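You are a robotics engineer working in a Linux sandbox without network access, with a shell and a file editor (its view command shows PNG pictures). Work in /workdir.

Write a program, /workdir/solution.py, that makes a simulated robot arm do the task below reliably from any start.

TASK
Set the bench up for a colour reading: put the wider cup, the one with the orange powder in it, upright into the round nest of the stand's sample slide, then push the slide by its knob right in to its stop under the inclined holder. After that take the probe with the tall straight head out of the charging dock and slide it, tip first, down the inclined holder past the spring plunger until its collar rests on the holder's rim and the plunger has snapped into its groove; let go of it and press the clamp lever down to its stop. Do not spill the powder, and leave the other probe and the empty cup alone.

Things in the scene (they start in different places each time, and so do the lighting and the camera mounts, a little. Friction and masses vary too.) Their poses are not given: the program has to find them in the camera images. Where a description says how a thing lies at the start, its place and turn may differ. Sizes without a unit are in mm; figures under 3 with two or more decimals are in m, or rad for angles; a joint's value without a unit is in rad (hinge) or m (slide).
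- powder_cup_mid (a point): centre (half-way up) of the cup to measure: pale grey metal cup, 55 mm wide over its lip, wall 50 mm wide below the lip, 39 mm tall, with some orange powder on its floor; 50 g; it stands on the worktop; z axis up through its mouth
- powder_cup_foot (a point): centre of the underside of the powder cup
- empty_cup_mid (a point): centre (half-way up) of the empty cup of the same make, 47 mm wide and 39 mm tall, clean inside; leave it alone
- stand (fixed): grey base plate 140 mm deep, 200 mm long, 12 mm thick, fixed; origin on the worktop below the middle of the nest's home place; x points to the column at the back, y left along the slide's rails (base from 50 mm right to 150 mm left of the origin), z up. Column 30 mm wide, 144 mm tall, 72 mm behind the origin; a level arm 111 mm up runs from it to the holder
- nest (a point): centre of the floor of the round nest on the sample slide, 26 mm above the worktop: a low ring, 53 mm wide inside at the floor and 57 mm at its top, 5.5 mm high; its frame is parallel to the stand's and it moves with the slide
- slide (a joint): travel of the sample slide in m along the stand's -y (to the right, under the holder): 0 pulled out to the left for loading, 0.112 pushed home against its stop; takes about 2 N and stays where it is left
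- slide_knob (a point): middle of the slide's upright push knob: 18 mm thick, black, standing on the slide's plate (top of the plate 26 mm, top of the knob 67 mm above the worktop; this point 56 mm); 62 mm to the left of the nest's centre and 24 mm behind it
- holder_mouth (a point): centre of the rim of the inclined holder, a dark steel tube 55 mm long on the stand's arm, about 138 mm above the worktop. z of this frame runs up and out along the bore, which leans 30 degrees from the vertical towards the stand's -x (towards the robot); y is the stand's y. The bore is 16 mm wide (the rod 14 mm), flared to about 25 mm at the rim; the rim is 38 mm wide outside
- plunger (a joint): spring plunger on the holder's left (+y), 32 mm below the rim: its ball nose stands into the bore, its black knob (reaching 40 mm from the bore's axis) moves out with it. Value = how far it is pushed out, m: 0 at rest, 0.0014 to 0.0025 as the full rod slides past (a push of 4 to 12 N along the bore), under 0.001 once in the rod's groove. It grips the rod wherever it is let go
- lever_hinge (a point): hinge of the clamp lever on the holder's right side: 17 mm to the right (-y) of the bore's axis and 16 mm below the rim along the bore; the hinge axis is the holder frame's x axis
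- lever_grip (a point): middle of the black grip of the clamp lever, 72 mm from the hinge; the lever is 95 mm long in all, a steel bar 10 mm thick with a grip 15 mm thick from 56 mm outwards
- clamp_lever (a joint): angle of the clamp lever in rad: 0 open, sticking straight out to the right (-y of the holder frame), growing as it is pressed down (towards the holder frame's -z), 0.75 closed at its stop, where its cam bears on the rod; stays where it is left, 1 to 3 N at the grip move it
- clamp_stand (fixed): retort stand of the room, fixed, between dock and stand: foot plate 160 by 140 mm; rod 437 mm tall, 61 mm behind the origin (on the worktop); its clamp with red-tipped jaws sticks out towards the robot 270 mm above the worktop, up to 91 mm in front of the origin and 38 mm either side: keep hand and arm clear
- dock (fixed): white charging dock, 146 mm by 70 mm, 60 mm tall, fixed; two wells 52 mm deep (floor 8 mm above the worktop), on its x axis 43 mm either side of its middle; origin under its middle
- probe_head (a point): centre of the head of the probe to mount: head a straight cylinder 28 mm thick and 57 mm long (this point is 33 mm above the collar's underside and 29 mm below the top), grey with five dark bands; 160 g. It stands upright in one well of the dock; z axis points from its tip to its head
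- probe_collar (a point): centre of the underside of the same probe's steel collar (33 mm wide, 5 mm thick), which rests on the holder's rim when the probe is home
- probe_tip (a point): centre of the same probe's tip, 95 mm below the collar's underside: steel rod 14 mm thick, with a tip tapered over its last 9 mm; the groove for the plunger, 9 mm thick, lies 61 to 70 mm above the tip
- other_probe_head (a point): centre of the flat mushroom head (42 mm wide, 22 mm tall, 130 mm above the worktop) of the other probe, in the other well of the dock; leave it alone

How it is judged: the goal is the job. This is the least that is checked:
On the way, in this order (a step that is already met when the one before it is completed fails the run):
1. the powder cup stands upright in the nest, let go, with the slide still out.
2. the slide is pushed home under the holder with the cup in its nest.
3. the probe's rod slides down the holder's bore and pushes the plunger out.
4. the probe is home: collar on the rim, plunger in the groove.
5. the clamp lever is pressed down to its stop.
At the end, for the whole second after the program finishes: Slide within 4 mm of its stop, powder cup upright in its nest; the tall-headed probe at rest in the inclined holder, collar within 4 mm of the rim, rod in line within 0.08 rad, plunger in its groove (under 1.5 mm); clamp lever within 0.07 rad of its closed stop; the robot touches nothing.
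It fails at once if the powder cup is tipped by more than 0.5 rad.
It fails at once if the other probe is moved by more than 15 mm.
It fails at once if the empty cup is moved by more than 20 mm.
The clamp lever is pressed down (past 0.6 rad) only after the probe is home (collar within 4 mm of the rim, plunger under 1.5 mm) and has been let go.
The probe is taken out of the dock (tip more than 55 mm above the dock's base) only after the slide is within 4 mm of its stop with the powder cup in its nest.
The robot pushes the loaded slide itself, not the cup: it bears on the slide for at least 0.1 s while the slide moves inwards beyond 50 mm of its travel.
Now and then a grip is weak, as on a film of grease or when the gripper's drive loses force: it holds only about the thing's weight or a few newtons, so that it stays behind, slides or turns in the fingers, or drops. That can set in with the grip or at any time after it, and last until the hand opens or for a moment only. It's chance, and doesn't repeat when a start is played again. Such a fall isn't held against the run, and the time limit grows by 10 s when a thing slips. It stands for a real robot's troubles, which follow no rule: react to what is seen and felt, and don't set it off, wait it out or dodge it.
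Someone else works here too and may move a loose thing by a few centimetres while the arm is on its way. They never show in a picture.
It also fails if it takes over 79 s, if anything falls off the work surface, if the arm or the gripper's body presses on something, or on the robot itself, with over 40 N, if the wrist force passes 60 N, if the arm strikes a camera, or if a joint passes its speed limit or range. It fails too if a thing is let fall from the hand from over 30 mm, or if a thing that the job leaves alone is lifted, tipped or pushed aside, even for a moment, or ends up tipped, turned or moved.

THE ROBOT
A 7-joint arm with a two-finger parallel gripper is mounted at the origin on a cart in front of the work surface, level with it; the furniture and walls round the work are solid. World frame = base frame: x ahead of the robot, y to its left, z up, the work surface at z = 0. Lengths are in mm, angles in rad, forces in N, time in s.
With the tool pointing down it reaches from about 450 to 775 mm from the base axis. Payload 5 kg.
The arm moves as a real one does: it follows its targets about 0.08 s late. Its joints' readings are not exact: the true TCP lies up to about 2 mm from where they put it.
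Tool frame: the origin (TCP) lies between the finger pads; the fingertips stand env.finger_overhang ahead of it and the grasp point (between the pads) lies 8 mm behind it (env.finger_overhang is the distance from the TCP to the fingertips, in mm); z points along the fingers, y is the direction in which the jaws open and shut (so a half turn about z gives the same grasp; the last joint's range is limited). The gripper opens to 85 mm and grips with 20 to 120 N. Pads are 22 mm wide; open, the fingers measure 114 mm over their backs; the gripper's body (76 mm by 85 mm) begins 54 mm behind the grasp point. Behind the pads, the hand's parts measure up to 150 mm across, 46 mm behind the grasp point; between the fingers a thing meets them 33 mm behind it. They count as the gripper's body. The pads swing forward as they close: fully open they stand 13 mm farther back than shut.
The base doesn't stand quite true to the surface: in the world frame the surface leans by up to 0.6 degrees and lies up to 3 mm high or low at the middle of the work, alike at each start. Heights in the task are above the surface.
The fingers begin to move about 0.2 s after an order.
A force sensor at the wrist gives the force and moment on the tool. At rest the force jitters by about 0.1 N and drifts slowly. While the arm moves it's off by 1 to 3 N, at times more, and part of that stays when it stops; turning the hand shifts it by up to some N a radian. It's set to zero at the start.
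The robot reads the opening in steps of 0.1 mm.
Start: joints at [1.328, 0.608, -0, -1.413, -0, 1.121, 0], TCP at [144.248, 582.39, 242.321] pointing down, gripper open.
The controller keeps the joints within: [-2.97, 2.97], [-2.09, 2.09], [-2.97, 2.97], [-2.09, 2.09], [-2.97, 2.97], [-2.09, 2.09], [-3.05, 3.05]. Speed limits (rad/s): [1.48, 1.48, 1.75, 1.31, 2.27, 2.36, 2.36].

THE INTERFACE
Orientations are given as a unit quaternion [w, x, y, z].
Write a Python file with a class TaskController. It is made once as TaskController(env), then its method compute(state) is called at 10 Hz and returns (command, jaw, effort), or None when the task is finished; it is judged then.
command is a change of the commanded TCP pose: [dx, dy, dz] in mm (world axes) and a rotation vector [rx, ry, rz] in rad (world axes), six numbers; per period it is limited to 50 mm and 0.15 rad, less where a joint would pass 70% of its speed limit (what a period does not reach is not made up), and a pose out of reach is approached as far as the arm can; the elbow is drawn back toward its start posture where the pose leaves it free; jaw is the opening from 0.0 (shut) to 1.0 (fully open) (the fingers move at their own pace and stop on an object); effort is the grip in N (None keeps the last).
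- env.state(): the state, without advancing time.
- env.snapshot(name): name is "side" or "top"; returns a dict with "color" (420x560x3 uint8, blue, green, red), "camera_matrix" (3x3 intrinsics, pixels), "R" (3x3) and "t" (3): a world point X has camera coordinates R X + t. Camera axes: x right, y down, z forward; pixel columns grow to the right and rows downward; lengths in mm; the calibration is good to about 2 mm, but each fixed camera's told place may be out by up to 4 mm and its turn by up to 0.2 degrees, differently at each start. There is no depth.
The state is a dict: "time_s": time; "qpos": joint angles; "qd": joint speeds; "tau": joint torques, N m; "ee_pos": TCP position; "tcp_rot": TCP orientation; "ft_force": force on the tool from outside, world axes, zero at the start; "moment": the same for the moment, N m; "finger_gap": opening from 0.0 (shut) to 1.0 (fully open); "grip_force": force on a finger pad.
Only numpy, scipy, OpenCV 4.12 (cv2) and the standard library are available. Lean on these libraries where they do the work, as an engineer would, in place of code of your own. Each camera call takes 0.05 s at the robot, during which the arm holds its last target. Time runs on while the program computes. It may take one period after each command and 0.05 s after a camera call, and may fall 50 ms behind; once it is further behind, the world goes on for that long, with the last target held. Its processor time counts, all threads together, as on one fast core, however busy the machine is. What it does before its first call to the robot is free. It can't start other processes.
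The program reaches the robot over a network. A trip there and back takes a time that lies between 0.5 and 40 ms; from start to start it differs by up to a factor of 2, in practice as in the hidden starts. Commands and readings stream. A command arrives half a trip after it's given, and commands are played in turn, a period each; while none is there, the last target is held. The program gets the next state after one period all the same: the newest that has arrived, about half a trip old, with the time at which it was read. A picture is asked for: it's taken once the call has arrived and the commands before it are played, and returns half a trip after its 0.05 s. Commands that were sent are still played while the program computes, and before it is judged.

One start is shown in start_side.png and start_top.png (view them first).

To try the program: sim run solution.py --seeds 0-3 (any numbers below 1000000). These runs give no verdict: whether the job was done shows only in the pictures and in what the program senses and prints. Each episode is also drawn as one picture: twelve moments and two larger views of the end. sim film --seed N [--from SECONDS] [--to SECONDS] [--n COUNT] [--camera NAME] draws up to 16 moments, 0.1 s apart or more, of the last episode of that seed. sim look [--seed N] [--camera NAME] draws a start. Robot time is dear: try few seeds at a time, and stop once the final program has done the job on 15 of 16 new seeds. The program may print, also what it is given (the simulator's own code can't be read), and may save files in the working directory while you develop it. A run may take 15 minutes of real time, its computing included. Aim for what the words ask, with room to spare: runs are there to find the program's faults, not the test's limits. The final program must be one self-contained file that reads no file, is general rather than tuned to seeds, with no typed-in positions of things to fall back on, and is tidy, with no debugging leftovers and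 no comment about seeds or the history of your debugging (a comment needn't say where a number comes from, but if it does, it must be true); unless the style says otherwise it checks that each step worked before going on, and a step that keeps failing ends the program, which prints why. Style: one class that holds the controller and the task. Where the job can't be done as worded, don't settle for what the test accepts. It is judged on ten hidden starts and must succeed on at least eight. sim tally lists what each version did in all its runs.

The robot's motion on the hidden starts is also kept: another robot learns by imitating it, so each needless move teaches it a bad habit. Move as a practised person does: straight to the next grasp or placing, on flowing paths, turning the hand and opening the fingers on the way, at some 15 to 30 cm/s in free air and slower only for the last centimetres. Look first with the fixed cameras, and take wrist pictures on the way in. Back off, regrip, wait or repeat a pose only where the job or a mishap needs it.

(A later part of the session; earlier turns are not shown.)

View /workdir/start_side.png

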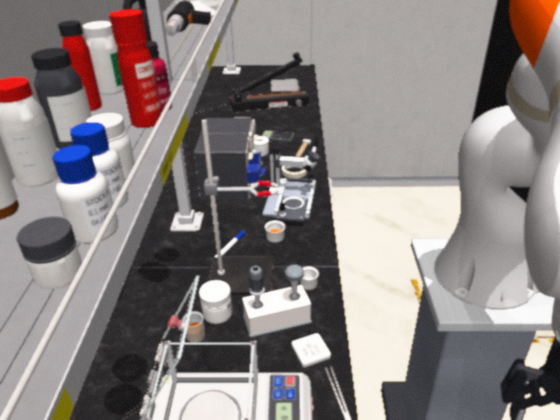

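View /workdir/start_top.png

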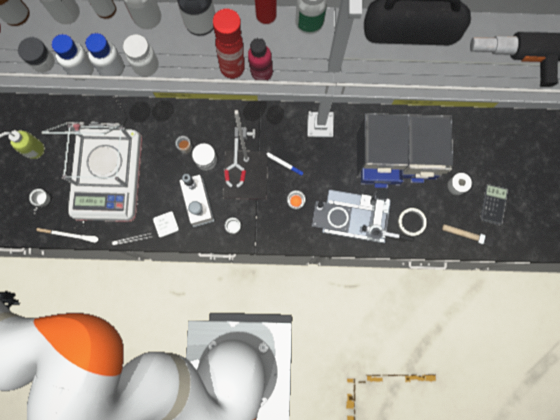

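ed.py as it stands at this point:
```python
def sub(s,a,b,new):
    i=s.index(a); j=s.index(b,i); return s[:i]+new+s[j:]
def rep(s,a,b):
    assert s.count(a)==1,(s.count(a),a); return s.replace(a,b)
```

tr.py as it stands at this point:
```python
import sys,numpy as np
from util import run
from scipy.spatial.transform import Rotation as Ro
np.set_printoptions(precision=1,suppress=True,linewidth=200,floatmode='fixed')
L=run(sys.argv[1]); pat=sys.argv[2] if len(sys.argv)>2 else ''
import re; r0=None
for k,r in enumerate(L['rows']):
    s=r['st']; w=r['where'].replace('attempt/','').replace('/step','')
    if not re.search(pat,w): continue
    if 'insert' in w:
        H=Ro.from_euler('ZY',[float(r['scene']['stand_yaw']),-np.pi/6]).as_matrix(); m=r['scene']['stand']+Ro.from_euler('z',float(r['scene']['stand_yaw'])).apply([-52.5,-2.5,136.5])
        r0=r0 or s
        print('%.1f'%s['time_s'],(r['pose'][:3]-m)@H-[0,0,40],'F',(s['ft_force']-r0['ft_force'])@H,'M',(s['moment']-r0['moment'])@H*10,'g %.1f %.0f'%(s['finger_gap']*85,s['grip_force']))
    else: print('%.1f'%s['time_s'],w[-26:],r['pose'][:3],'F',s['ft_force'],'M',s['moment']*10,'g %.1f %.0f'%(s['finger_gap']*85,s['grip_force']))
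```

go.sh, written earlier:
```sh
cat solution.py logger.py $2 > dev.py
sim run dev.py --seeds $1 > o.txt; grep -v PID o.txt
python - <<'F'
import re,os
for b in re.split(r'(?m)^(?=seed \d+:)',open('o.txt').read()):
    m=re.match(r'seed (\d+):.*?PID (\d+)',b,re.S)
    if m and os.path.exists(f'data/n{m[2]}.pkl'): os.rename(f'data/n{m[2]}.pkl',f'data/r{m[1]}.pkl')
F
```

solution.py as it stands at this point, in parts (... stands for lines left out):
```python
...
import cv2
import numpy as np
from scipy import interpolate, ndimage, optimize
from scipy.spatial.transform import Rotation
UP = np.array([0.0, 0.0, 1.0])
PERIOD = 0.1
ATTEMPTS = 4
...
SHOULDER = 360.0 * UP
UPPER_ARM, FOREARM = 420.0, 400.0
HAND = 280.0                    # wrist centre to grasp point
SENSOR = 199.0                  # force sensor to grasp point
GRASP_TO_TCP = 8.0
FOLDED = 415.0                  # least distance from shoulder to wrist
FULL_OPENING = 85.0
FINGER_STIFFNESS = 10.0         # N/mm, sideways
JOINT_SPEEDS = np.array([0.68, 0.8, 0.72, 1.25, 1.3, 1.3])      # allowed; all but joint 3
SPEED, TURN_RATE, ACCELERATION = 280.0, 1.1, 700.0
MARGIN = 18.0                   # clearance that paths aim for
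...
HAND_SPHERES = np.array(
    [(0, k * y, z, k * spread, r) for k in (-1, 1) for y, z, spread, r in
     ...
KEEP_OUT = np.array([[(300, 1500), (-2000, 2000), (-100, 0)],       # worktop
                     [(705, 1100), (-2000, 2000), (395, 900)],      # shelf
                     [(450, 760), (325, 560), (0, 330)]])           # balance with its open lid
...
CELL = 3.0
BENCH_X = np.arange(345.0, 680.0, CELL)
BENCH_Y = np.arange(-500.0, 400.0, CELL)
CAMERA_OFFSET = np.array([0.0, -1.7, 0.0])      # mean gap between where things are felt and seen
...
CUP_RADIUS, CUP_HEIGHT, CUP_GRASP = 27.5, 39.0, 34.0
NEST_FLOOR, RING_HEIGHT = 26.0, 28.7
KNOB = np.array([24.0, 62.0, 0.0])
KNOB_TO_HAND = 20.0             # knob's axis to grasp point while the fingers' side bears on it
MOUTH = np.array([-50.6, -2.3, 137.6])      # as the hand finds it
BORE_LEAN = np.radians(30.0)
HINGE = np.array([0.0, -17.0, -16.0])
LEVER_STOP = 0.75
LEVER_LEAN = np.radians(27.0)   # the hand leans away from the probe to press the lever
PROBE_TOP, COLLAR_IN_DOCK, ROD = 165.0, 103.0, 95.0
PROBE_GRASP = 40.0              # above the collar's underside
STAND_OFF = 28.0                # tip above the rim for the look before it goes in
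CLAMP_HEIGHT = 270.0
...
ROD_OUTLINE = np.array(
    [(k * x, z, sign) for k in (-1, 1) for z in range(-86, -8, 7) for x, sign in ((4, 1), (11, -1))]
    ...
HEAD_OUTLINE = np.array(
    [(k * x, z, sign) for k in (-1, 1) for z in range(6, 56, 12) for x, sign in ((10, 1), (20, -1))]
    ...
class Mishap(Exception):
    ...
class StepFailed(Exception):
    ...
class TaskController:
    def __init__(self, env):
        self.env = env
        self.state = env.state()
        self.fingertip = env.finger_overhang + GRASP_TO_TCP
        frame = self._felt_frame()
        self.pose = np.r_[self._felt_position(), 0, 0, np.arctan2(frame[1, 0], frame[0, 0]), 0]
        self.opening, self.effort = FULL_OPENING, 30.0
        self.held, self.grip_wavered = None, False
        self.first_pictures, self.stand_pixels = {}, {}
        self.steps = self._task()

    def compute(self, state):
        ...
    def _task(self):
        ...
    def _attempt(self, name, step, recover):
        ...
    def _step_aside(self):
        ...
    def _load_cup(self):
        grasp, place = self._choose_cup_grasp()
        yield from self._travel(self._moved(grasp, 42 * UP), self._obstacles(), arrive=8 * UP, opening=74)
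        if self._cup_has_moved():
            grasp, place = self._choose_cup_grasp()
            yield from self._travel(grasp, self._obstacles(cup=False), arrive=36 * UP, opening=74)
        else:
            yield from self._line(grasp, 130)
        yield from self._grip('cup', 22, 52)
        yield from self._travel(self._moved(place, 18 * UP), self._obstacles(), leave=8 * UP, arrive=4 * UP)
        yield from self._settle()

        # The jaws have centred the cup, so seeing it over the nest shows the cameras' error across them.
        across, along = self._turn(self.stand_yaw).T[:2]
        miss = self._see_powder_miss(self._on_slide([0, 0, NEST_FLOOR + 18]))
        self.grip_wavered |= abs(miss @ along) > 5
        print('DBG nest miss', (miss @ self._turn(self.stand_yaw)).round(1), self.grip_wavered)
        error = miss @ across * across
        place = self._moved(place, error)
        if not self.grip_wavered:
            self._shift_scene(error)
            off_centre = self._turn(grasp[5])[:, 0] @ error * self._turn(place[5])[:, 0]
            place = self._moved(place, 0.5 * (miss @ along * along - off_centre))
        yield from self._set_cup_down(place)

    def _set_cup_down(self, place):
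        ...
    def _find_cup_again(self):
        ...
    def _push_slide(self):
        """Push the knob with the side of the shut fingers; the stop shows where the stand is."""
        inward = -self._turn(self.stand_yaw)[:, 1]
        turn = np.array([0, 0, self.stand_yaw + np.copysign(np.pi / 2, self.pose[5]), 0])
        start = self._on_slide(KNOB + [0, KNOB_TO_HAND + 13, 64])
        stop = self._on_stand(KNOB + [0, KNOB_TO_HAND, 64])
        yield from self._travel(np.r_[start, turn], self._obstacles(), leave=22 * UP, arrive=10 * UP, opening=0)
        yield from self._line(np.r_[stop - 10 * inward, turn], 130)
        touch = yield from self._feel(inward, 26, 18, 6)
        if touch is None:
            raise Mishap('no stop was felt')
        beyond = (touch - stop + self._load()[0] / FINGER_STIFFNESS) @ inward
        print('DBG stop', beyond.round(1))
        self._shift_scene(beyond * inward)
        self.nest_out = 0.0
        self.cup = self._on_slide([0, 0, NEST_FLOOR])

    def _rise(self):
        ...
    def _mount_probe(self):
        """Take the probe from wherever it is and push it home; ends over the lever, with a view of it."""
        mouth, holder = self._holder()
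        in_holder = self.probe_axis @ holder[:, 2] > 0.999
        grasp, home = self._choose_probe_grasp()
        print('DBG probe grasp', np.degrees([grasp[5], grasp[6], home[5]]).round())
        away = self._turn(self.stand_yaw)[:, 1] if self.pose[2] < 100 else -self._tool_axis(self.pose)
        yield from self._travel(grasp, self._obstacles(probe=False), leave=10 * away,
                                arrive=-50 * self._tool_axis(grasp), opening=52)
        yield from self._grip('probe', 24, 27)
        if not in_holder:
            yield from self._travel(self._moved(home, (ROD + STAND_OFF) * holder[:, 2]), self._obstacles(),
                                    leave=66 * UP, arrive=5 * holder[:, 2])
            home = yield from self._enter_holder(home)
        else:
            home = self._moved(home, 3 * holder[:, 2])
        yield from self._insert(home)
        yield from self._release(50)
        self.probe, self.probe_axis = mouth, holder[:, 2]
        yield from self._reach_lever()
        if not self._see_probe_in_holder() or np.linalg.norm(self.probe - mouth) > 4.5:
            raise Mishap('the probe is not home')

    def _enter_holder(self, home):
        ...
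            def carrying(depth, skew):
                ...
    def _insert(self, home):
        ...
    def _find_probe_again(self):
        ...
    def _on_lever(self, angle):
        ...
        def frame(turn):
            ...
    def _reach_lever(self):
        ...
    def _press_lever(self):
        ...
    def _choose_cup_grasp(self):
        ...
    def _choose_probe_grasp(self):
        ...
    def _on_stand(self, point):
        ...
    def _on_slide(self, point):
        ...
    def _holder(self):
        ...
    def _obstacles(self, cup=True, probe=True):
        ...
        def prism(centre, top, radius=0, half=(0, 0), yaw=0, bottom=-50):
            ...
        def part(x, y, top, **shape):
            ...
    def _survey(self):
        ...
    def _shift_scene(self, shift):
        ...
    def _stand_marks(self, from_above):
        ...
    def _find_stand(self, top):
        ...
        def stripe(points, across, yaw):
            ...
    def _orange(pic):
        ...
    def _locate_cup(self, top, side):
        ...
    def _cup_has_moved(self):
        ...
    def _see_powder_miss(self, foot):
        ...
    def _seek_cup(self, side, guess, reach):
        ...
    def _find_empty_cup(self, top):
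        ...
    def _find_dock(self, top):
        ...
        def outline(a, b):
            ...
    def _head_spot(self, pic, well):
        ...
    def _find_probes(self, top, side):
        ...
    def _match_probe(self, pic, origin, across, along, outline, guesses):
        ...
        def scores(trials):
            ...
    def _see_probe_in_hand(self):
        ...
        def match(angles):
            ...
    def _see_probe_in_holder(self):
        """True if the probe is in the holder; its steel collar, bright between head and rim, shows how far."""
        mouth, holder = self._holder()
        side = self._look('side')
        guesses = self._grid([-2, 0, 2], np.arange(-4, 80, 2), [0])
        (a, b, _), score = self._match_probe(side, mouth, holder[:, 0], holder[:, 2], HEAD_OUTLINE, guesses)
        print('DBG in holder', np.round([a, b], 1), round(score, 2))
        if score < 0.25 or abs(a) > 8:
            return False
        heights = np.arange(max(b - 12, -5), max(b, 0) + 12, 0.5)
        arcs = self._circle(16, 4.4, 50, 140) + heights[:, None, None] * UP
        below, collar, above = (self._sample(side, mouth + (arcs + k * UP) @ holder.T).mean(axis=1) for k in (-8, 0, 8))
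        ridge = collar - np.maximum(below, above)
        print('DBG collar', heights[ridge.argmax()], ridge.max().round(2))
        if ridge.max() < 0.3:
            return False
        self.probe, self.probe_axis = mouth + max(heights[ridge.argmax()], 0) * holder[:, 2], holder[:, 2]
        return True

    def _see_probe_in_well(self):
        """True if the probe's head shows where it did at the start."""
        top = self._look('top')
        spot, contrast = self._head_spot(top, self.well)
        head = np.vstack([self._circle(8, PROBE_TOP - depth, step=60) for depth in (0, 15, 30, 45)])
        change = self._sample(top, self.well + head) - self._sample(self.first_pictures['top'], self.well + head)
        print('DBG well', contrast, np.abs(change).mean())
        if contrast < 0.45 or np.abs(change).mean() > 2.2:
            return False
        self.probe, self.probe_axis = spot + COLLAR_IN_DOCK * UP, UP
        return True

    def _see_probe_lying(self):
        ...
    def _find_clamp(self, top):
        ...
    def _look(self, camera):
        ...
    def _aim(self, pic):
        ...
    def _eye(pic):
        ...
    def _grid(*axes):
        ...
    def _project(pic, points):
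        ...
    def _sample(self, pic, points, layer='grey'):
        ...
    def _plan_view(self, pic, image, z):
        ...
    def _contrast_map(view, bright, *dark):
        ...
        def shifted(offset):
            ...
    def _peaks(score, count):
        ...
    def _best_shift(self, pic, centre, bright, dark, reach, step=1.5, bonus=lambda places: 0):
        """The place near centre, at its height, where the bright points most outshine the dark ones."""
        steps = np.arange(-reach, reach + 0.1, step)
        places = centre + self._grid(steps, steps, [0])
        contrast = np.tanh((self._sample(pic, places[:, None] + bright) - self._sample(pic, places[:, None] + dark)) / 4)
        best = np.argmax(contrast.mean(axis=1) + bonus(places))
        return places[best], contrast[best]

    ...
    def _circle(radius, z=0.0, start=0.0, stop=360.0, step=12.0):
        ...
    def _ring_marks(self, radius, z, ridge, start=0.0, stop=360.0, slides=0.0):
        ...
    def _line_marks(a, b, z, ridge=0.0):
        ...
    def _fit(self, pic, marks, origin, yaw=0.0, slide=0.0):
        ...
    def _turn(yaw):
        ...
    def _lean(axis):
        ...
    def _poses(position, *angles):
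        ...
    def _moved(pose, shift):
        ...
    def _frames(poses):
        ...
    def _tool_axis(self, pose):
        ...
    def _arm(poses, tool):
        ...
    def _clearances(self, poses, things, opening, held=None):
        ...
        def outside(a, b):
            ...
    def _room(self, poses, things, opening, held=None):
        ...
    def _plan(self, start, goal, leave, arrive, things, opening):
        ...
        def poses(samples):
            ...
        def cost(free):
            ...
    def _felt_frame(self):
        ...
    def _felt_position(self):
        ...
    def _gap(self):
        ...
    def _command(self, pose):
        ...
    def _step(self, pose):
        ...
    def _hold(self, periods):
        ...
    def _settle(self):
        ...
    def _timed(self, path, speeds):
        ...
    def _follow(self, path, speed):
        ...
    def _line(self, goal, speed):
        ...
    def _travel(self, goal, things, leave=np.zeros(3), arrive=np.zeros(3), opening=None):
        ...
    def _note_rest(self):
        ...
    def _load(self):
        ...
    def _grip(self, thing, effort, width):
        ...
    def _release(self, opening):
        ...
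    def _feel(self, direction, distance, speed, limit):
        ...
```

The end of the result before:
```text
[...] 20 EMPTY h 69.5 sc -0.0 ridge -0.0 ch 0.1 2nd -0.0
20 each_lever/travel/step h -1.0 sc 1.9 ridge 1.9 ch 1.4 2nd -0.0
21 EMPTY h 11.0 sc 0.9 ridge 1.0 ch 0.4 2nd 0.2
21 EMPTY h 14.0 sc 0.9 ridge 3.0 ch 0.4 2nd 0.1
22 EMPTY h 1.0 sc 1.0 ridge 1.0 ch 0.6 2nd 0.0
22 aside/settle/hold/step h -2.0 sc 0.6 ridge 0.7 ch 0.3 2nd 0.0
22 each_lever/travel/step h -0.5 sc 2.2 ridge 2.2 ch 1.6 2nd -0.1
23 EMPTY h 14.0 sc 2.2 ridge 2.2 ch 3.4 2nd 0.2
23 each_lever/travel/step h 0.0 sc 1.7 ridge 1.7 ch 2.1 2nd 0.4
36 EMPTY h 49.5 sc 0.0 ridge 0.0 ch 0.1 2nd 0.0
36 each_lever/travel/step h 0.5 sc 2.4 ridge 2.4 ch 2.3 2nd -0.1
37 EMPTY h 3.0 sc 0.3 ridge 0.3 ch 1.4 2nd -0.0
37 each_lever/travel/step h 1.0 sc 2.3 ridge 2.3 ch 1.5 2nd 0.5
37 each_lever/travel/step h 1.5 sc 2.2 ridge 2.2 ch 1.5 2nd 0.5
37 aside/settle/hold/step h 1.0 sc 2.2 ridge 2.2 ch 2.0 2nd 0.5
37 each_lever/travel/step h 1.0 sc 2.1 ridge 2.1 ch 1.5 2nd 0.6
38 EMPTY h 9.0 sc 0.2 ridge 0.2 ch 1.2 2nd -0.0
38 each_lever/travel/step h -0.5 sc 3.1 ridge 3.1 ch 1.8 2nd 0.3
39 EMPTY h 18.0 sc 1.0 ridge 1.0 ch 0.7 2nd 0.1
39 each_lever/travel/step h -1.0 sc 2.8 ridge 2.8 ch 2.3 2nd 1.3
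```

```bash
cd /workdir && cat > e23.py <<'E'
from ed import *
import re
s=open('solution.py').read()
s=sub(s,"        guesses = self._grid([-2, 0, 2]","    def _see_probe_in_well","""        heights = np.arange(-5, 70, 0.5)
        arcs = mouth + (self._circle(16, 4.4, 50, 140) + heights[:, None, None] * UP) @ holder.T
        below, collar, above = (self._sample(side, arcs + k * holder[:, 2]) for k in (-8, 0, 8))
        ridge = collar.mean(axis=1) - np.maximum(below.mean(axis=1), above.mean(axis=1))
        change = np.abs(collar - self._sample(self.first_pictures['side'], arcs)).mean(axis=1)
        score = np.minimum(ridge, 1.5 * change)
        print('DBG collar', heights[score.argmax()], score.max().round(2))
        if score.max() < 0.9:
            return False
        self.probe, self.probe_axis = mouth + max(heights[score.argmax()], 0) * holder[:, 2], holder[:, 2]
        return True

""")
s=rep(s,"""        if not in_holder:
            yield from self._travel(self._moved(home, (ROD + STAND_OFF) * holder[:, 2]), self._obstacles(),
                                    leave=66 * UP, arrive=5 * holder[:, 2])
            home = yield from self._enter_holder(home)
        else:
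            home = self._moved(home, 3 * holder[:, 2])
""","""        if in_holder:
            self.grip_wavered = True
        else:
            yield from self._travel(self._moved(home, (ROD + STAND_OFF) * holder[:, 2]), self._obstacles(),
                                    leave=66 * UP, arrive=5 * holder[:, 2])
            home = yield from self._enter_holder(home)
""")
s=s.replace('grip_wavered','hold_in_doubt')
open('solution.py','w').write(s)
E
python e23.py; sed -i 's/grip_wavered/hold_in_doubt/' inj.py; bash go.sh 37,40-42 | grep -v drawn| sed 's/DBG //' | tr -d '\n' | sed 's/seed /\n\nseed /g; s/  */ /g; s/peaks ([^)]*)//g'
```

```text


seed 37: ran (29.6 s, 0.23 s of it while the program computed) : {'wrist_N': 27.14, 'joint_speed': 0.54} printed: side-top [ 2.2 -5.5 0. ] cup score 1.19 room 17.0 relook [0. 0.6 0. ] 0.78 room 16.0 powder 198.0 nest miss [-3.1 3.7 0. ] False touch [-0. 0. 0.4] room 7.0 stop -0.4 probe grasp [ 60. -10. -179.] room 16.0 room 17.0 in hand [([0.9, -0.3, 0.0], 0.51), ([-0.6, -0.4, -1.8], 0.52)] slid -0.3 home [-1.2 -0.9 -0. ] 20 0 False room 4.0 collar 1.0 2.22 lever -1.6

seed 40: ran (27.05 s, 0.17 s of it while the program computed) : {'wrist_N': 30.03, 'joint_speed': 0.57} printed: side-top [5.2 3.4 0. ] cup score 1.16 room 17.0 relook [0. 0.9 0. ] 0.85 room 16.0 powder 384.0 nest miss [ 2.9 -0.6 0. ] False touch [ 0. -0. 0.5] room 7.0 stop -6.6 probe grasp [90. 10. -8.] room 16.0 room 17.0 in hand [([0.5, 1.4, 0.0], 0.6), ([-1.2, 1.2, -2.0], 0.62)] slid -0.1 home [ 0.2 0.3 -0.7] 27 0 False room 5.0 collar 1.0 1.79 lever -0.5

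seed 41: ran (27.85 s, 0.28 s of it while the program computed) : {'wrist_N': 30.41, 'joint_speed': 0.54}; upsets: ['powder_cup was moved 15 mm at 2.3 s'] printed: side-top [ 1.8 -11.6 0. ] cup score 1.12 room 17.0 relook [ 1.1 -13.5 0. ] 0.81 room 25.0 room 16.0 powder 162.0 nest miss [4.7 4.3 0. ] False touch [ 0.1 -0.1 -0.1] room 7.0 stop -2.0 probe grasp [15. 0. 3.] room 16.0 room 17.0 in hand [([1.0, -1.9, 0.0], 0.42), ([-0.5, -0.5, -1.6], 0.43)] slid -1.9 home [-1.7 -0.4 0.5] 25 0 False room 5.0 collar 1.5 2.18 lever -0.9

seed 42: ran (27.68 s, 0.2 s of it while the program computed) : {'wrist_N': 22.72, 'joint_speed': 0.55} printed: side-top [1.5 2.5 0. ] cup score 1.12 room 18.0 relook [0.2 0.4 0. ] 0.87 room 16.0 powder 194.0 nest miss [0.7 0.3 0. ] False touch [-0. -0. 0.4] room 7.0 stop -3.3 probe grasp [15. 0. 1.] room 16.0 room 17.0 in hand [([2.1, 0.5, 0.0], 0.6), ([1.7, 0.8, -0.4], 0.6)] slid 0.5 home [-0.9 -0.2 0.5] 16 0 False room 5.0 collar 1.0 2.16 lever -1.04 run
```

```bash
cd /workdir && sed -i 's/stop - 10 \* inward, turn\], 130)/stop - 13 * inward, turn], 130)/; s/self._feel(inward, 26, 18, 6)/self._feel(inward, 28, 20, 6)/' solution.py && cp solution.py sol_dbg.py && sed -i "/^ *print('DBG/d" solution.py && grep -n "DBG\|print" solution.py; awk 'length>120{print FILENAME": "FNR": "length}' solution.py; python -m pyflakes solution.py 2>&1 | head; python - <<'E'
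import re
s=open('/workdir/solution.py').read()
for n in set(re.findall(r'\b[A-Z][A-Z_]{2,}\b',s))|set(re.findall(r'def (\w+)',s))|set(re.findall(r'self\.(\w+)',s)):
    if len(re.findall(r'\b'+n+r'\b',s))<2: print('once',n)
E
sed -n 78,300p solution.py; sed -n '/def _see_probe_in_hand/,/def _find_clamp/p' solution.py
```

```text
95:            print('Stopped:', failure)
115:                print(f'While {name}: {mishap}')
solution.py: 732: 121
once compute
once __init__
once BFGS
class TaskController:
    def __init__(self, env):
        self.env = env
        self.state = env.state()
        self.fingertip = env.finger_overhang + GRASP_TO_TCP
        frame = self._felt_frame()
        self.pose = np.r_[self._felt_position(), 0, 0, np.arctan2(frame[1, 0], frame[0, 0]), 0]
        self.opening, self.effort = FULL_OPENING, 30.0
        self.held, self.hold_in_doubt = None, False
        self.first_pictures, self.stand_pixels = {}, {}
        self.steps = self._task()

    def compute(self, state):
        self.state = state
        try:
            return next(self.steps, None)
        except StepFailed as failure:
            print('Stopped:', failure)
            return None

    # ------------------------------------------------------------------ the task

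    def _task(self):
        self._survey()
        yield from self._attempt('loading the cup', self._load_cup, self._find_cup_again)
        yield from self._attempt('pushing the slide', self._push_slide, self._rise)
        yield from self._attempt('mounting the probe', self._mount_probe, self._find_probe_again)
        yield from self._attempt('pressing the lever', self._press_lever, self._reach_lever)

    def _attempt(self, name, step, recover):
        """Run a step; after a mishap recover and run it again, unless recover finds it done."""
        for attempt in range(ATTEMPTS):
            try:
                if not (attempt and (yield from recover())):
                    yield from step()
                return
            except Mishap as mishap:
                print(f'While {name}: {mishap}')
        raise StepFailed(f'{name} failed {ATTEMPTS} times')

    def _step_aside(self):
        """Open the hand and park it beyond the stand, where it hides nothing from the cameras."""
        yield from self._release(max(self._gap() + 15, 50))
        azimuth = np.arctan2(self.stand[1], self.stand[0]) - 0.45
        goal = np.r_[400 * np.cos(azimuth), 400 * np.sin(azimuth), 290, 0, 0,
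                     np.clip(self.pose[5], azimuth - 2.4, azimuth + 2.4), 0]
        yield from self._travel(goal, self._obstacles(), leave=-35 * self._tool_axis(self.pose))
        yield from self._settle()

    # ------------------------------------------------------------------ the cup

    def _load_cup(self):
        grasp, place = self._choose_cup_grasp()
        yield from self._travel(self._moved(grasp, 42 * UP), self._obstacles(), arrive=8 * UP, opening=74)
        if self._cup_has_moved():
            grasp, place = self._choose_cup_grasp()
            yield from self._travel(grasp, self._obstacles(cup=False), arrive=36 * UP, opening=74)
        else:
            yield from self._line(grasp, 130)
        yield from self._grip('cup', 22, 52)
        yield from self._travel(self._moved(place, 18 * UP), self._obstacles(), leave=8 * UP, arrive=4 * UP)
        yield from self._settle()

        # The jaws have centred the cup, so seeing it over the nest shows the cameras' error across them.
        across, along = self._turn(self.stand_yaw).T[:2]
        miss = self._see_powder_miss(self._on_slide([0, 0, NEST_FLOOR + 18]))
        self.hold_in_doubt |= abs(miss @ along) > 5
        error = miss @ across * across
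        place = self._moved(place, error)
        if not self.hold_in_doubt:
            self._shift_scene(error)
            off_centre = self._turn(grasp[5])[:, 0] @ error * self._turn(place[5])[:, 0]
            place = self._moved(place, 0.5 * (miss @ along * along - off_centre))
        yield from self._set_cup_down(place)

    def _set_cup_down(self, place):
        """Feel for the nest's floor; if the ring is met first, move off it."""
        for _ in range(ATTEMPTS):
            height = 18 if self.hold_in_doubt else 8.5
            yield from self._line(self._moved(place, height * UP), 80)
            touch = yield from self._feel(-UP, height + 4, 8, 3)
            seated = touch is not None and abs(touch[2] - place[2]) < 2.5
            if seated or touch is None or self.hold_in_doubt:
                break
            yield from self._hold(1)
            force, moment = self._load()
            contact = np.cross(UP, moment - np.cross(SENSOR * self._tool_axis(place) - CUP_GRASP * UP, force))
            yield from self._step(self._moved(self.pose, 3 * UP))
            place = self._moved(place, -3.5 * contact / np.linalg.norm(contact))
        yield from self._release(70)
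        self.cup = self._on_slide([0, 0, NEST_FLOOR])
        if not seated:
            raise Mishap("the cup was not felt to reach the nest's floor")

    def _find_cup_again(self):
        """Look for the cup with the arm out of the way; true if it stands in the nest."""
        yield from self._step_aside()
        top, side = self._look('top'), self._look('side')
        self._locate_cup(top, side)
        nest = self._on_slide([0, 0, NEST_FLOOR])
        return np.linalg.norm(self.cup - nest) < 2.5 and np.linalg.norm(self.cup + self.cup_from_side - nest) < 3.5

    # ------------------------------------------------------------------ the slide

    def _push_slide(self):
        """Push the knob with the side of the shut fingers; the stop shows where the stand is."""
        inward = -self._turn(self.stand_yaw)[:, 1]
        turn = np.array([0, 0, self.stand_yaw + np.copysign(np.pi / 2, self.pose[5]), 0])
        start = self._on_slide(KNOB + [0, KNOB_TO_HAND + 13, 64])
        stop = self._on_stand(KNOB + [0, KNOB_TO_HAND, 64])
        yield from self._travel(np.r_[start, turn], self._obstacles(), leave=22 * UP, arrive=10 * UP, opening=0)
        yield from self._line(np.r_[stop - 13 * inward, turn], 130)
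        touch = yield from self._feel(inward, 28, 20, 6)
        if touch is None:
            raise Mishap('no stop was felt')
        beyond = (touch - stop + self._load()[0] / FINGER_STIFFNESS) @ inward
        self._shift_scene(beyond * inward)
        self.nest_out = 0.0
        self.cup = self._on_slide([0, 0, NEST_FLOOR])

    def _rise(self):
        yield from self._line(self._moved(self.pose, 30 * UP), 150)

    # ------------------------------------------------------------------ the probe

    def _mount_probe(self):
        """Take the probe from wherever it is and push it home; ends over the lever, with a view of it."""
        mouth, holder = self._holder()
        in_holder = self.probe_axis @ holder[:, 2] > 0.999
        grasp, home = self._choose_probe_grasp()
        away = self._turn(self.stand_yaw)[:, 1] if self.pose[2] < 100 else -self._tool_axis(self.pose)
        yield from self._travel(grasp, self._obstacles(probe=False), leave=10 * away,
                                arrive=-50 * self._tool_axis(grasp), opening=52)
        yield from self._grip('probe', 24, 27)
        if in_holder:
            self.hold_in_doubt = True
        else:
            yield from self._travel(self._moved(home, (ROD + STAND_OFF) * holder[:, 2]), self._obstacles(),
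                                    leave=66 * UP, arrive=5 * holder[:, 2])
            home = yield from self._enter_holder(home)
        yield from self._insert(home)
        yield from self._release(50)
        self.probe, self.probe_axis = mouth, holder[:, 2]
        yield from self._reach_lever()
        if not self._see_probe_in_holder() or np.linalg.norm(self.probe - mouth) > 4.5:
            raise Mishap('the probe is not home')

    def _enter_holder(self, home):
        """See how the probe sits in the fingers and bring its tip to the mouth; returns the true home."""
        mouth, holder = self._holder()
        bore = holder[:, 2]
        for look in range(2):
            yield from self._settle()
            collar, angle = self._see_probe_in_hand()
            self._note_rest()

            def carrying(depth, skew):
                """The grasp point with the tip that deep in the holder and the rod that far off its line."""
                pivot = Rotation.from_rotvec((skew - angle) * holder[:, 1])
                rod = ROD * (np.sin(skew) * holder[:, 0] + np.cos(skew) * bore)
                return mouth - depth * bore + rod - pivot.apply(collar)

            home = np.r_[carrying(ROD, 0), self.pose[3:]]
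            turned = home - np.eye(7)[6] * angle * np.cos(home[5] - self.stand_yaw)
            if angle == 0:
                yield from self._line(self._moved(home, (ROD + 6) * bore), 100)
                return home
            course = np.array([self._moved(turned, height * bore) for height in (ROD + STAND_OFF, ROD / 2, 0)])
            if look or self._room(course, self._obstacles(), 28).min() < 5:
                break
            yield from self._line(course[0], 100)

        # The probe has turned in the fingers: set its tip in the mouth and swing it back about that.
        yield from self._line(np.r_[carrying(-6, angle), home[3:]], 100)
        swing = np.r_[np.linspace([-6, angle], [9, angle], 10, endpoint=False), np.linspace([9, angle], [16, 0], 20)]
        yield from self._follow(np.array([np.r_[carrying(*stage), home[3:]] for stage in swing]), 30)
        return home

    def _insert(self, home):
        """Slide the probe down the bore, giving way to side loads, until the collar stops it."""
        holder = self._holder()[1]
        bore = holder[:, 2]
        speed, jams, pushes = 35.0, 0, []
        while jams < ATTEMPTS:
            left = (self.pose - home)[:3] @ bore
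            doubt = 8.0 if self.hold_in_doubt else 4.0       # how early the collar may land
            force, moment = self._load()
            push = force @ bore
            pushes.append(push)
            stopped = push > min(18, np.median(pushes[-6:]) + 8)
            if left < -22 or (stopped and left < doubt + 1 + 3 * jams):
                break
            # The moment shows side loads with less noise than the force does.
            arm = SENSOR * self._tool_axis(self.pose) - (left + PROBE_GRASP + 15) * bore
            moment = moment - np.cross(arm, push * bore)
            side = np.cross(moment, bore) @ holder[:, :2] / (arm @ bore)
            load = np.linalg.norm(side) + 1e-9
            give = np.clip(side * max(0.0, 1 - 0.3 / load) * [0.22, 0.13], -1, 1)
            speed = min(speed + 15, np.interp(left, [doubt, doubt + 5, doubt + 18, 65, 85], [4.5, 8, 48, 48, 38]))
            advance = PERIOD * max(speed / (1 + (load / 2) ** 2), 3)
            if push > 18:
                jams, advance, speed = jams + 1, -2.0, 0.0
            yield from self._step(self._moved(self.pose, holder @ np.r_[give, -advance]))
            if push > 18:
                yield from self._hold(2)

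    def _find_probe_again(self):
        """Look for the probe in the holder, in its well, and lying on the worktop."""
        if self._gap() < 5 and self.pose[2] < 200 and self._see_probe_in_holder():
            return
        yield from self._step_aside()
        if self._see_probe_in_holder() or self._see_probe_in_well():
            return
        for _ in range(12):
            before = self.probe
            self._see_probe_lying()
            if np.linalg.norm(self.probe - before) < 2:
                return
            yield from self._hold(3)

    # ------------------------------------------------------------------ the lever

    def _on_lever(self, angle):
    def _see_probe_in_hand(self):
        """The collar's place from the grasp point, and the rod's angle to the bore about the jaw axis."""
        across, _, bore = self._holder()[1].T
        side = self._look('side')

        def match(angles):
            off, slid, angle = self._grid(np.arange(-14, 15, 2), np.arange(-3, 45, 3), angles).T
            guesses = np.c_[off - (PROBE_GRASP + slid) * np.sin(angle), -(PROBE_GRASP + slid) * np.cos(angle), angle]
            return self._match_probe(side, self.pose[:3], across, bore, ROD_OUTLINE, guesses)

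        straight, turned = match([0.0]), match(np.arange(-0.7, 0.7, 0.035))
        (a, b, angle), score = turned if turned[1] > 1.13 * straight[1] else straight
        if score < 0.25:
            self.hold_in_doubt = True
            return -PROBE_GRASP * bore, 0.0

        # The tip may be lost against bright things, so also find the step from dark head to steel collar.
        shifts = np.arange(-14, 5, 0.5)
        rod = np.sin(angle) * across + np.cos(angle) * bore
        strip = self.pose[:3] + b * bore + shifts[:, None, None] * rod + np.outer(a + np.arange(-4, 5, 2), across)
        collar, *head = (self._sample(side, strip + k * rod).mean(axis=1) for k in (-1, 5, 9))
        shift = min(shifts[np.argmax(collar - np.max(head, axis=0))], 0)
        a, b = a + shift * np.sin(angle), b + shift * np.cos(angle)
        if angle == 0 and b > -PROBE_GRASP - 6 and self.probe_axis[2] > 0.99:
            b = -PROBE_GRASP            # it has not slid, and the dock gave its height better than a picture can
        else:
            b = min(b, -PROBE_GRASP)
            self.hold_in_doubt = True
        return a * across + b * bore, angle

    def _see_probe_in_holder(self):
        """True if the probe is in the holder; its steel collar, bright between head and rim, shows how far."""
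        mouth, holder = self._holder()
        side = self._look('side')
        heights = np.arange(-5, 70, 0.5)
        arcs = mouth + (self._circle(16, 4.4, 50, 140) + heights[:, None, None] * UP) @ holder.T
        below, collar, above = (self._sample(side, arcs + k * holder[:, 2]) for k in (-8, 0, 8))
        ridge = collar.mean(axis=1) - np.maximum(below.mean(axis=1), above.mean(axis=1))
        change = np.abs(collar - self._sample(self.first_pictures['side'], arcs)).mean(axis=1)
        score = np.minimum(ridge, 1.5 * change)
        if score.max() < 0.9:
            return False
        self.probe, self.probe_axis = mouth + max(heights[score.argmax()], 0) * holder[:, 2], holder[:, 2]
        return True

    def _see_probe_in_well(self):
        """True if the probe's head shows where it did at the start."""
        top = self._look('top')
        spot, contrast = self._head_spot(top, self.well)
        head = np.vstack([self._circle(8, PROBE_TOP - depth, step=60) for depth in (0, 15, 30, 45)])
        change = self._sample(top, self.well + head) - self._sample(self.first_pictures['top'], self.well + head)
        if contrast < 0.45 or np.abs(change).mean() > 2.2:
            return False
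        self.probe, self.probe_axis = spot + COLLAR_IN_DOCK * UP, UP
        return True

    def _see_probe_lying(self):
        guesses = self._grid(BENCH_Y[::2], BENCH_X[::2], np.radians(np.arange(0, 360, 10)))
        outline = np.vstack([ROD_OUTLINE, HEAD_OUTLINE])
        (y, x, angle), score = self._match_probe(self._look('top'), 13 * UP, *np.eye(3)[[1, 0]], outline, guesses)
        if score < 0.35:
            raise StepFailed('the probe is lost')
        self.probe, self.probe_axis = np.array([x, y, 15.0]), self._turn(angle)[:, 0]

    def _find_clamp(self, top):
```

```bash
cd /workdir && cat > e24.py <<'E'
from ed import *
for f in('solution.py','sol_dbg.py'):
  s=open(f).read()
  s=rep(s,"""        contrast = np.tanh((self._sample(pic, places[:, None] + bright) - self._sample(pic, places[:, None] + dark)) / 4)
""","""        light, shade = (self._sample(pic, places[:, None] + offsets) for offsets in (bright, dark))
        contrast = np.tanh((light - shade) / 4)
""")
  s=rep(s,"""        self.held, self.hold_in_doubt = None, False
""","""        self.held = None
        self.hold_in_doubt = False      # the held thing may not sit in the fingers as planned
""")
  s=rep(s,"doubt = 8.0 if self.hold_in_doubt else 4.0       #","doubt = 8.0 if self.hold_in_doubt else 4.0      #")
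  open(f,'w').write(s)
E
python e24.py; sim run solution.py --seeds 100-103
```

```text
seed 100: ran (27.39 s, 0.12 s of it while the program computed)
  peaks (forces smoothed over 0.04 s; joint_speed as a share of its limit): {'wrist_N': 23.61, 'joint_speed': 0.57}
seed 101: ran (27.42 s, 0.12 s of it while the program computed)
  peaks (forces smoothed over 0.04 s; joint_speed as a share of its limit): {'wrist_N': 30.41, 'joint_speed': 0.55}
seed 102: ran (28.21 s, 0.13 s of it while the program computed)
  peaks (forces smoothed over 0.04 s; joint_speed as a share of its limit): {'wrist_N': 27.45, 'joint_speed': 0.55}; upsets: ['powder_cup was moved 26 mm at 2.3 s']
seed 103: ran (29.51 s, 0.12 s of it while the program computed)
  peaks (forces smoothed over 0.04 s; joint_speed as a share of its limit): {'wrist_N': 32.85, 'joint_speed': 0.6}; upsets: ['powder_cup was moved 18 mm at 2.1 s']
seed 100 drawn, picture: /workdir/pics/film_80_100.png
seed 101 drawn, picture: /workdir/pics/film_80_101.png
seed 102 drawn, picture: /workdir/pics/film_80_102.png
seed 103 drawn, picture: /workdir/pics/film_80_103.png
4 run
```

View /workdir/pics/film_80_103.png

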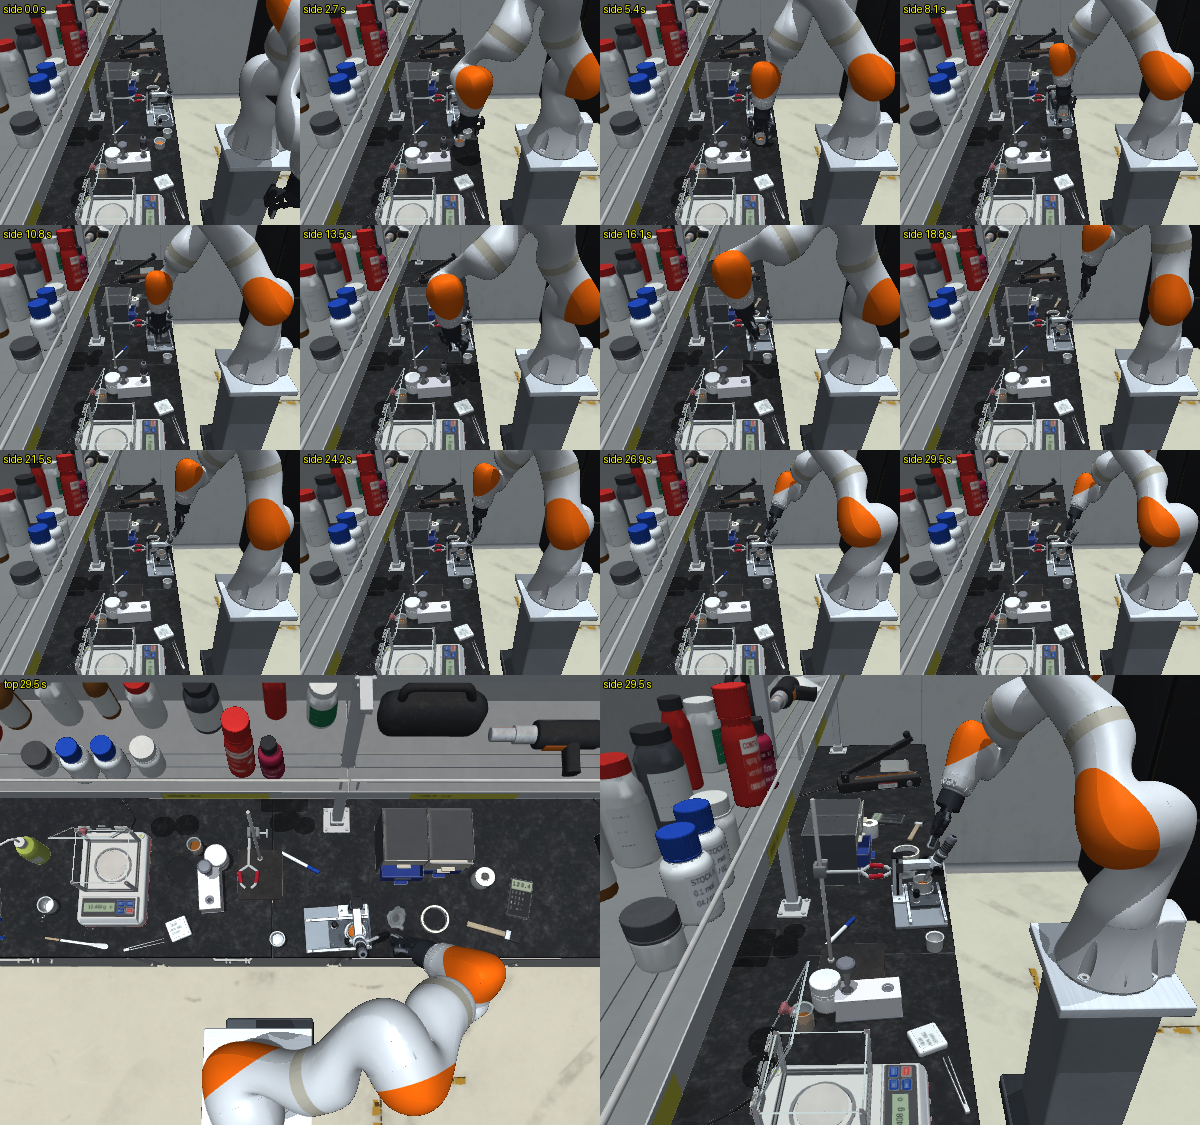

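```bash
cd /workdir && sim run solution.py --seeds 104-107 | sed 's/(forces[^)]*)//'
```

```text
seed 104: ran (27.68 s, 0.12 s of it while the program computed)
  peaks : {'wrist_N': 29.2, 'joint_speed': 0.54}
seed 105: ran (27.82 s, 0.14 s of it while the program computed)
  peaks : {'wrist_N': 33.18, 'joint_speed': 0.56}; upsets: ['powder_cup was moved 29 mm at 2.4 s']
seed 106: ran (27.47 s)
  peaks : {'wrist_N': 21.0, 'joint_speed': 0.55}
seed 107: stopped at 10.27 s: the force at the wrist passed 60 N (10.27 s, 0.16 s of it while the program computed)
  peaks : {'wrist_N': 60.07, 'joint_speed': 0.45}
seed 104 drawn, picture: /workdir/pics/film_84_104.png
seed 105 drawn, picture: /workdir/pics/film_84_105.png
seed 106 drawn, picture: /workdir/pics/film_84_106.png
seed 107 drawn, picture: /workdir/pics/film_84_107.png
4 run
```

```bash
cd /workdir && cp solution.py sol_f1.py && sed -i 's/^cat solution.py/cat ${SRC:-solution.py}/' go.sh && SRC=sol_dbg.py bash go.sh 107; python tr.py 107 . | tail -50; sim film --seed 107 --from 6.5 --to 10.3 --n 8 --camera side
```

```text
seed 107: stopped at 10.20 s: the force at the wrist passed 60 N (10.2 s, 0.09 s of it while the program computed)
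  peaks (forces smoothed over 0.04 s; joint_speed as a share of its limit): {'wrist_N': 60.27, 'joint_speed': 0.45}
  printed:
    DBG side-top [3.9 7.  0. ]
    DBG cup score 1.22
    DBG room 17.0
    DBG relook [0.  0.6 0. ] 0.85
    DBG room 16.0
    DBG powder 272.0
    DBG nest miss [-0.9  0.7  0. ] False
    DBG touch [0.  0.  0.4]
    DBG room 7.0
seed 107 drawn, picture: /workdir/pics/film_85_107.png
1 run
5.2 load_cup/travel [ 417.9 -207.6   94.1] F [ 1.6  2.1 -0.4] M [0.9 0.1 0.5] g 51.6 23
5.3 load_cup/travel [ 420.3 -233.1  100.7] F [0.4 1.3 0.5] M [0.1 0.2 0.5] g 51.6 23
5.4 load_cup/travel [ 426.8 -258.2  104.7] F [ 1.8  1.6 -0.9] M [-0.0  0.2  0.5] g 51.6 23
5.5 load_cup/travel [ 436.6 -278.2  104.4] F [0.2 1.1 0.1] M [-0.3  0.5  0.5] g 51.6 23
5.6 load_cup/travel [ 444.7 -291.3  100.3] F [-0.8 -0.8  0.5] M [-0.8  0.4  0.7] g 51.6 23
5.7 load_cup/travel [ 448.7 -297.4   90.4] F [ 1.3 -0.9 -0.1] M [-1.0 -0.0  0.5] g 51.6 23
5.8 load_cup/travel [ 449.3 -298.3   81.2] F [ 1.4 -1.4  1.2] M [-0.9 -0.3  0.4] g 51.6 23
5.9 load_cup/travel [ 449.3 -298.3   78.0] F [ 1.2  0.1 -0.9] M [-0.7 -0.2  0.6] g 51.6 23
6.0 load_cup/settle/hold [ 449.3 -298.3   78.0] F [ 1.4  1.1 -1.6] M [-0.3  0.1  0.6] g 51.6 23
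6.1 p/set_cup_down/line/follow [ 449.1 -298.2   75.9] F [ 0.6  0.7 -0.9] M [-0.2  0.0  0.5] g 51.6 23
6.2 p/set_cup_down/line/follow [ 448.6 -298.0   70.6] F [0.6 0.5 0.4] M [-0.3 -0.1  0.4] g 51.6 23
6.3 p/set_cup_down/line/follow [ 448.4 -298.0   68.5] F [0.0 0.4 0.4] M [-0.3 -0.0  0.4] g 51.6 23
6.4 load_cup/set_cup_down/feel [ 448.4 -298.0   67.7] F [ 0.7  0.4 -0.9] M [-0.1  0.2  0.5] g 51.6 23
6.5 load_cup/set_cup_down/feel [ 448.4 -298.0   66.9] F [ 0.4  0.8 -1.0] M [-0.0  0.3  0.5] g 51.6 23
6.6 load_cup/set_cup_down/feel [ 448.4 -298.0   66.1] F [ 1.3  0.9 -0.5] M [-0.1  0.2  0.6] g 51.6 23
6.7 load_cup/set_cup_down/feel [ 448.4 -298.0   65.3] F [ 0.6  0.7 -0.4] M [-0.2  0.0  0.6] g 51.6 23
6.8 load_cup/set_cup_down/feel [ 448.4 -298.0   64.5] F [0.7 0.6 0.1] M [-0.2  0.1  0.6] g 51.6 23
6.9 load_cup/set_cup_down/feel [ 448.4 -298.0   63.7] F [ 0.9  0.4 -0.3] M [-0.2  0.1  0.6] g 51.6 23
7.0 load_cup/set_cup_down/feel [ 448.4 -298.0   62.9] F [ 0.6  0.7 -0.2] M [-0.2  0.1  0.5] g 51.6 23
7.1 load_cup/set_cup_down/feel [ 448.4 -298.0   62.1] F [ 0.7  0.8 -0.3] M [-0.2  0.1  0.5] g 51.6 23
7.2 load_cup/set_cup_down/feel [ 448.4 -298.0   61.3] F [ 0.8  0.8 -0.3] M [-0.3  0.0  0.6] g 51.6 23
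7.3 load_cup/set_cup_down/feel [ 448.4 -298.0   60.5] F [ 0.6  0.5 -0.3] M [-0.3  0.0  0.6] g 51.6 23
7.4 load_cup/set_cup_down/feel [ 448.4 -298.0   59.7] F [ 0.8  0.6 -0.5] M [-0.2  0.0  0.5] g 51.6 23
7.5 d_cup/set_cup_down/release [ 448.4 -298.0   60.4] F [-0.3  1.4  9.0] M [2.4 2.9 0.5] g 51.6 24
7.6 /set_cup_down/release/hold [ 448.4 -298.0   60.4] F [-2.2  1.8 13.8] M [3.2 6.5 0.5] g 51.6 24
7.7 /set_cup_down/release/hold [ 448.4 -298.0   60.4] F [-0.4  0.5  4.2] M [0.4 2.6 0.5] g 51.6 23
7.8 push_slide/travel [ 448.4 -298.0   63.5] F [0.8 0.6 0.1] M [-0.1  0.1  0.5] g 63.4 0
7.9 push_slide/travel [ 448.4 -298.0   72.5] F [ 0.8  0.7 -0.5] M [-0.1  0.2  0.5] g 70.0 0
8.0 push_slide/travel [ 448.5 -297.6   87.0] F [ 0.3  0.2 -1.2] M [-0.1  0.2  0.4] g 70.0 0
8.1 push_slide/travel [ 449.6 -290.7   99.9] F [ 1.3  0.4 -1.1] M [-0.1  0.2  0.5] g 70.0 0
8.2 push_slide/travel [ 452.3 -275.2  109.1] F [ 0.4 -1.1 -0.1] M [-0.8  0.2  0.5] g 70.0 0
8.3 push_slide/travel [ 456.2 -253.8  111.3] F [-0.3 -0.8 -0.5] M [-0.9  0.3  0.5] g 70.0 0
8.4 push_slide/travel [ 460.8 -230.2  108.1] F [ 1.6 -1.2  2.0] M [-0.7  0.2  0.5] g 58.2 0
8.5 push_slide/travel [ 464.8 -213.3  101.8] F [ 1.2 -0.5  0.4] M [-0.3  0.2  0.4] g 43.3 0
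8.6 push_slide/travel [ 468.1 -204.9   90.7] F [1.5 2.1 0.1] M [0.6 0.2 0.4] g 28.1 0
8.7 push_slide/travel [ 469.5 -202.7   76.1] F [1.0 2.0 0.6] M [ 0.7 -0.0  0.4] g 13.2 0
8.8 push_slide/travel [ 469.5 -202.6   67.1] F [0.9 1.8 0.9] M [ 0.5 -0.1  0.4] g 0.4 0
8.9 push_slide/travel [ 469.5 -202.6   64.0] F [ 0.8  1.3 -0.9] M [-0.0 -0.1  0.5] g 0.0 0
9.0 push_slide/line/follow [ 469.6 -206.4   64.0] F [ 0.8  0.6 -1.0] M [-0.1  0.1  0.6] g 0.0 0
9.1 push_slide/line/follow [ 469.9 -216.5   64.0] F [ 0.8  1.4 -0.7] M [0.2 0.1 0.6] g 0.0 0
9.2 push_slide/line/follow [ 470.3 -229.5   64.0] F [ 0.7  2.3 -0.2] M [0.5 0.1 0.5] g 0.0 0
9.3 push_slide/line/follow [ 470.7 -242.4   64.0] F [0.1 4.9 0.3] M [6.4 0.5 0.5] g 0.0 1
9.4 push_slide/line/follow [ 471.1 -255.4   64.0] F [1.2 3.3 0.2] M [ 5.1 -0.5  0.4] g -0.0 1
9.5 push_slide/line/follow [ 471.5 -268.4   64.0] F [ 1.0  3.6 -0.5] M [ 5.1 -0.9  0.6] g -0.0 1
9.6 push_slide/line/follow [ 471.9 -281.4   64.0] F [ 0.8  2.8 -0.8] M [ 5.2 -1.3  0.5] g -0.0 1
9.7 push_slide/line/follow [ 472.3 -294.3   64.0] F [ 1.8  2.7 -0.9] M [ 5.3 -1.7  0.6] g -0.0 1
9.8 push_slide/line/follow [ 472.7 -307.3   64.0] F [ 1.3  3.6 -1.3] M [ 5.3 -2.0  0.6] g -0.0 1
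9.9 push_slide/line/follow [ 473.0 -317.4   64.0] F [ 1.3  3.3 -1.3] M [ 5.2 -2.4  0.7] g -0.0 1
10.0 push_slide/line/follow [ 473.1 -321.2   64.0] F [ 2.9  2.7 -1.5] M [ 4.5 -3.1  0.6] g -0.0 1
10.1 push_slide/feel [ 473.2 -323.2   64.0] F [ 3.3 47.8 19.0] M [97.3 -5.2  0.0] g -0.0 24
picture: /workdir/pics/part_4_107.png
```

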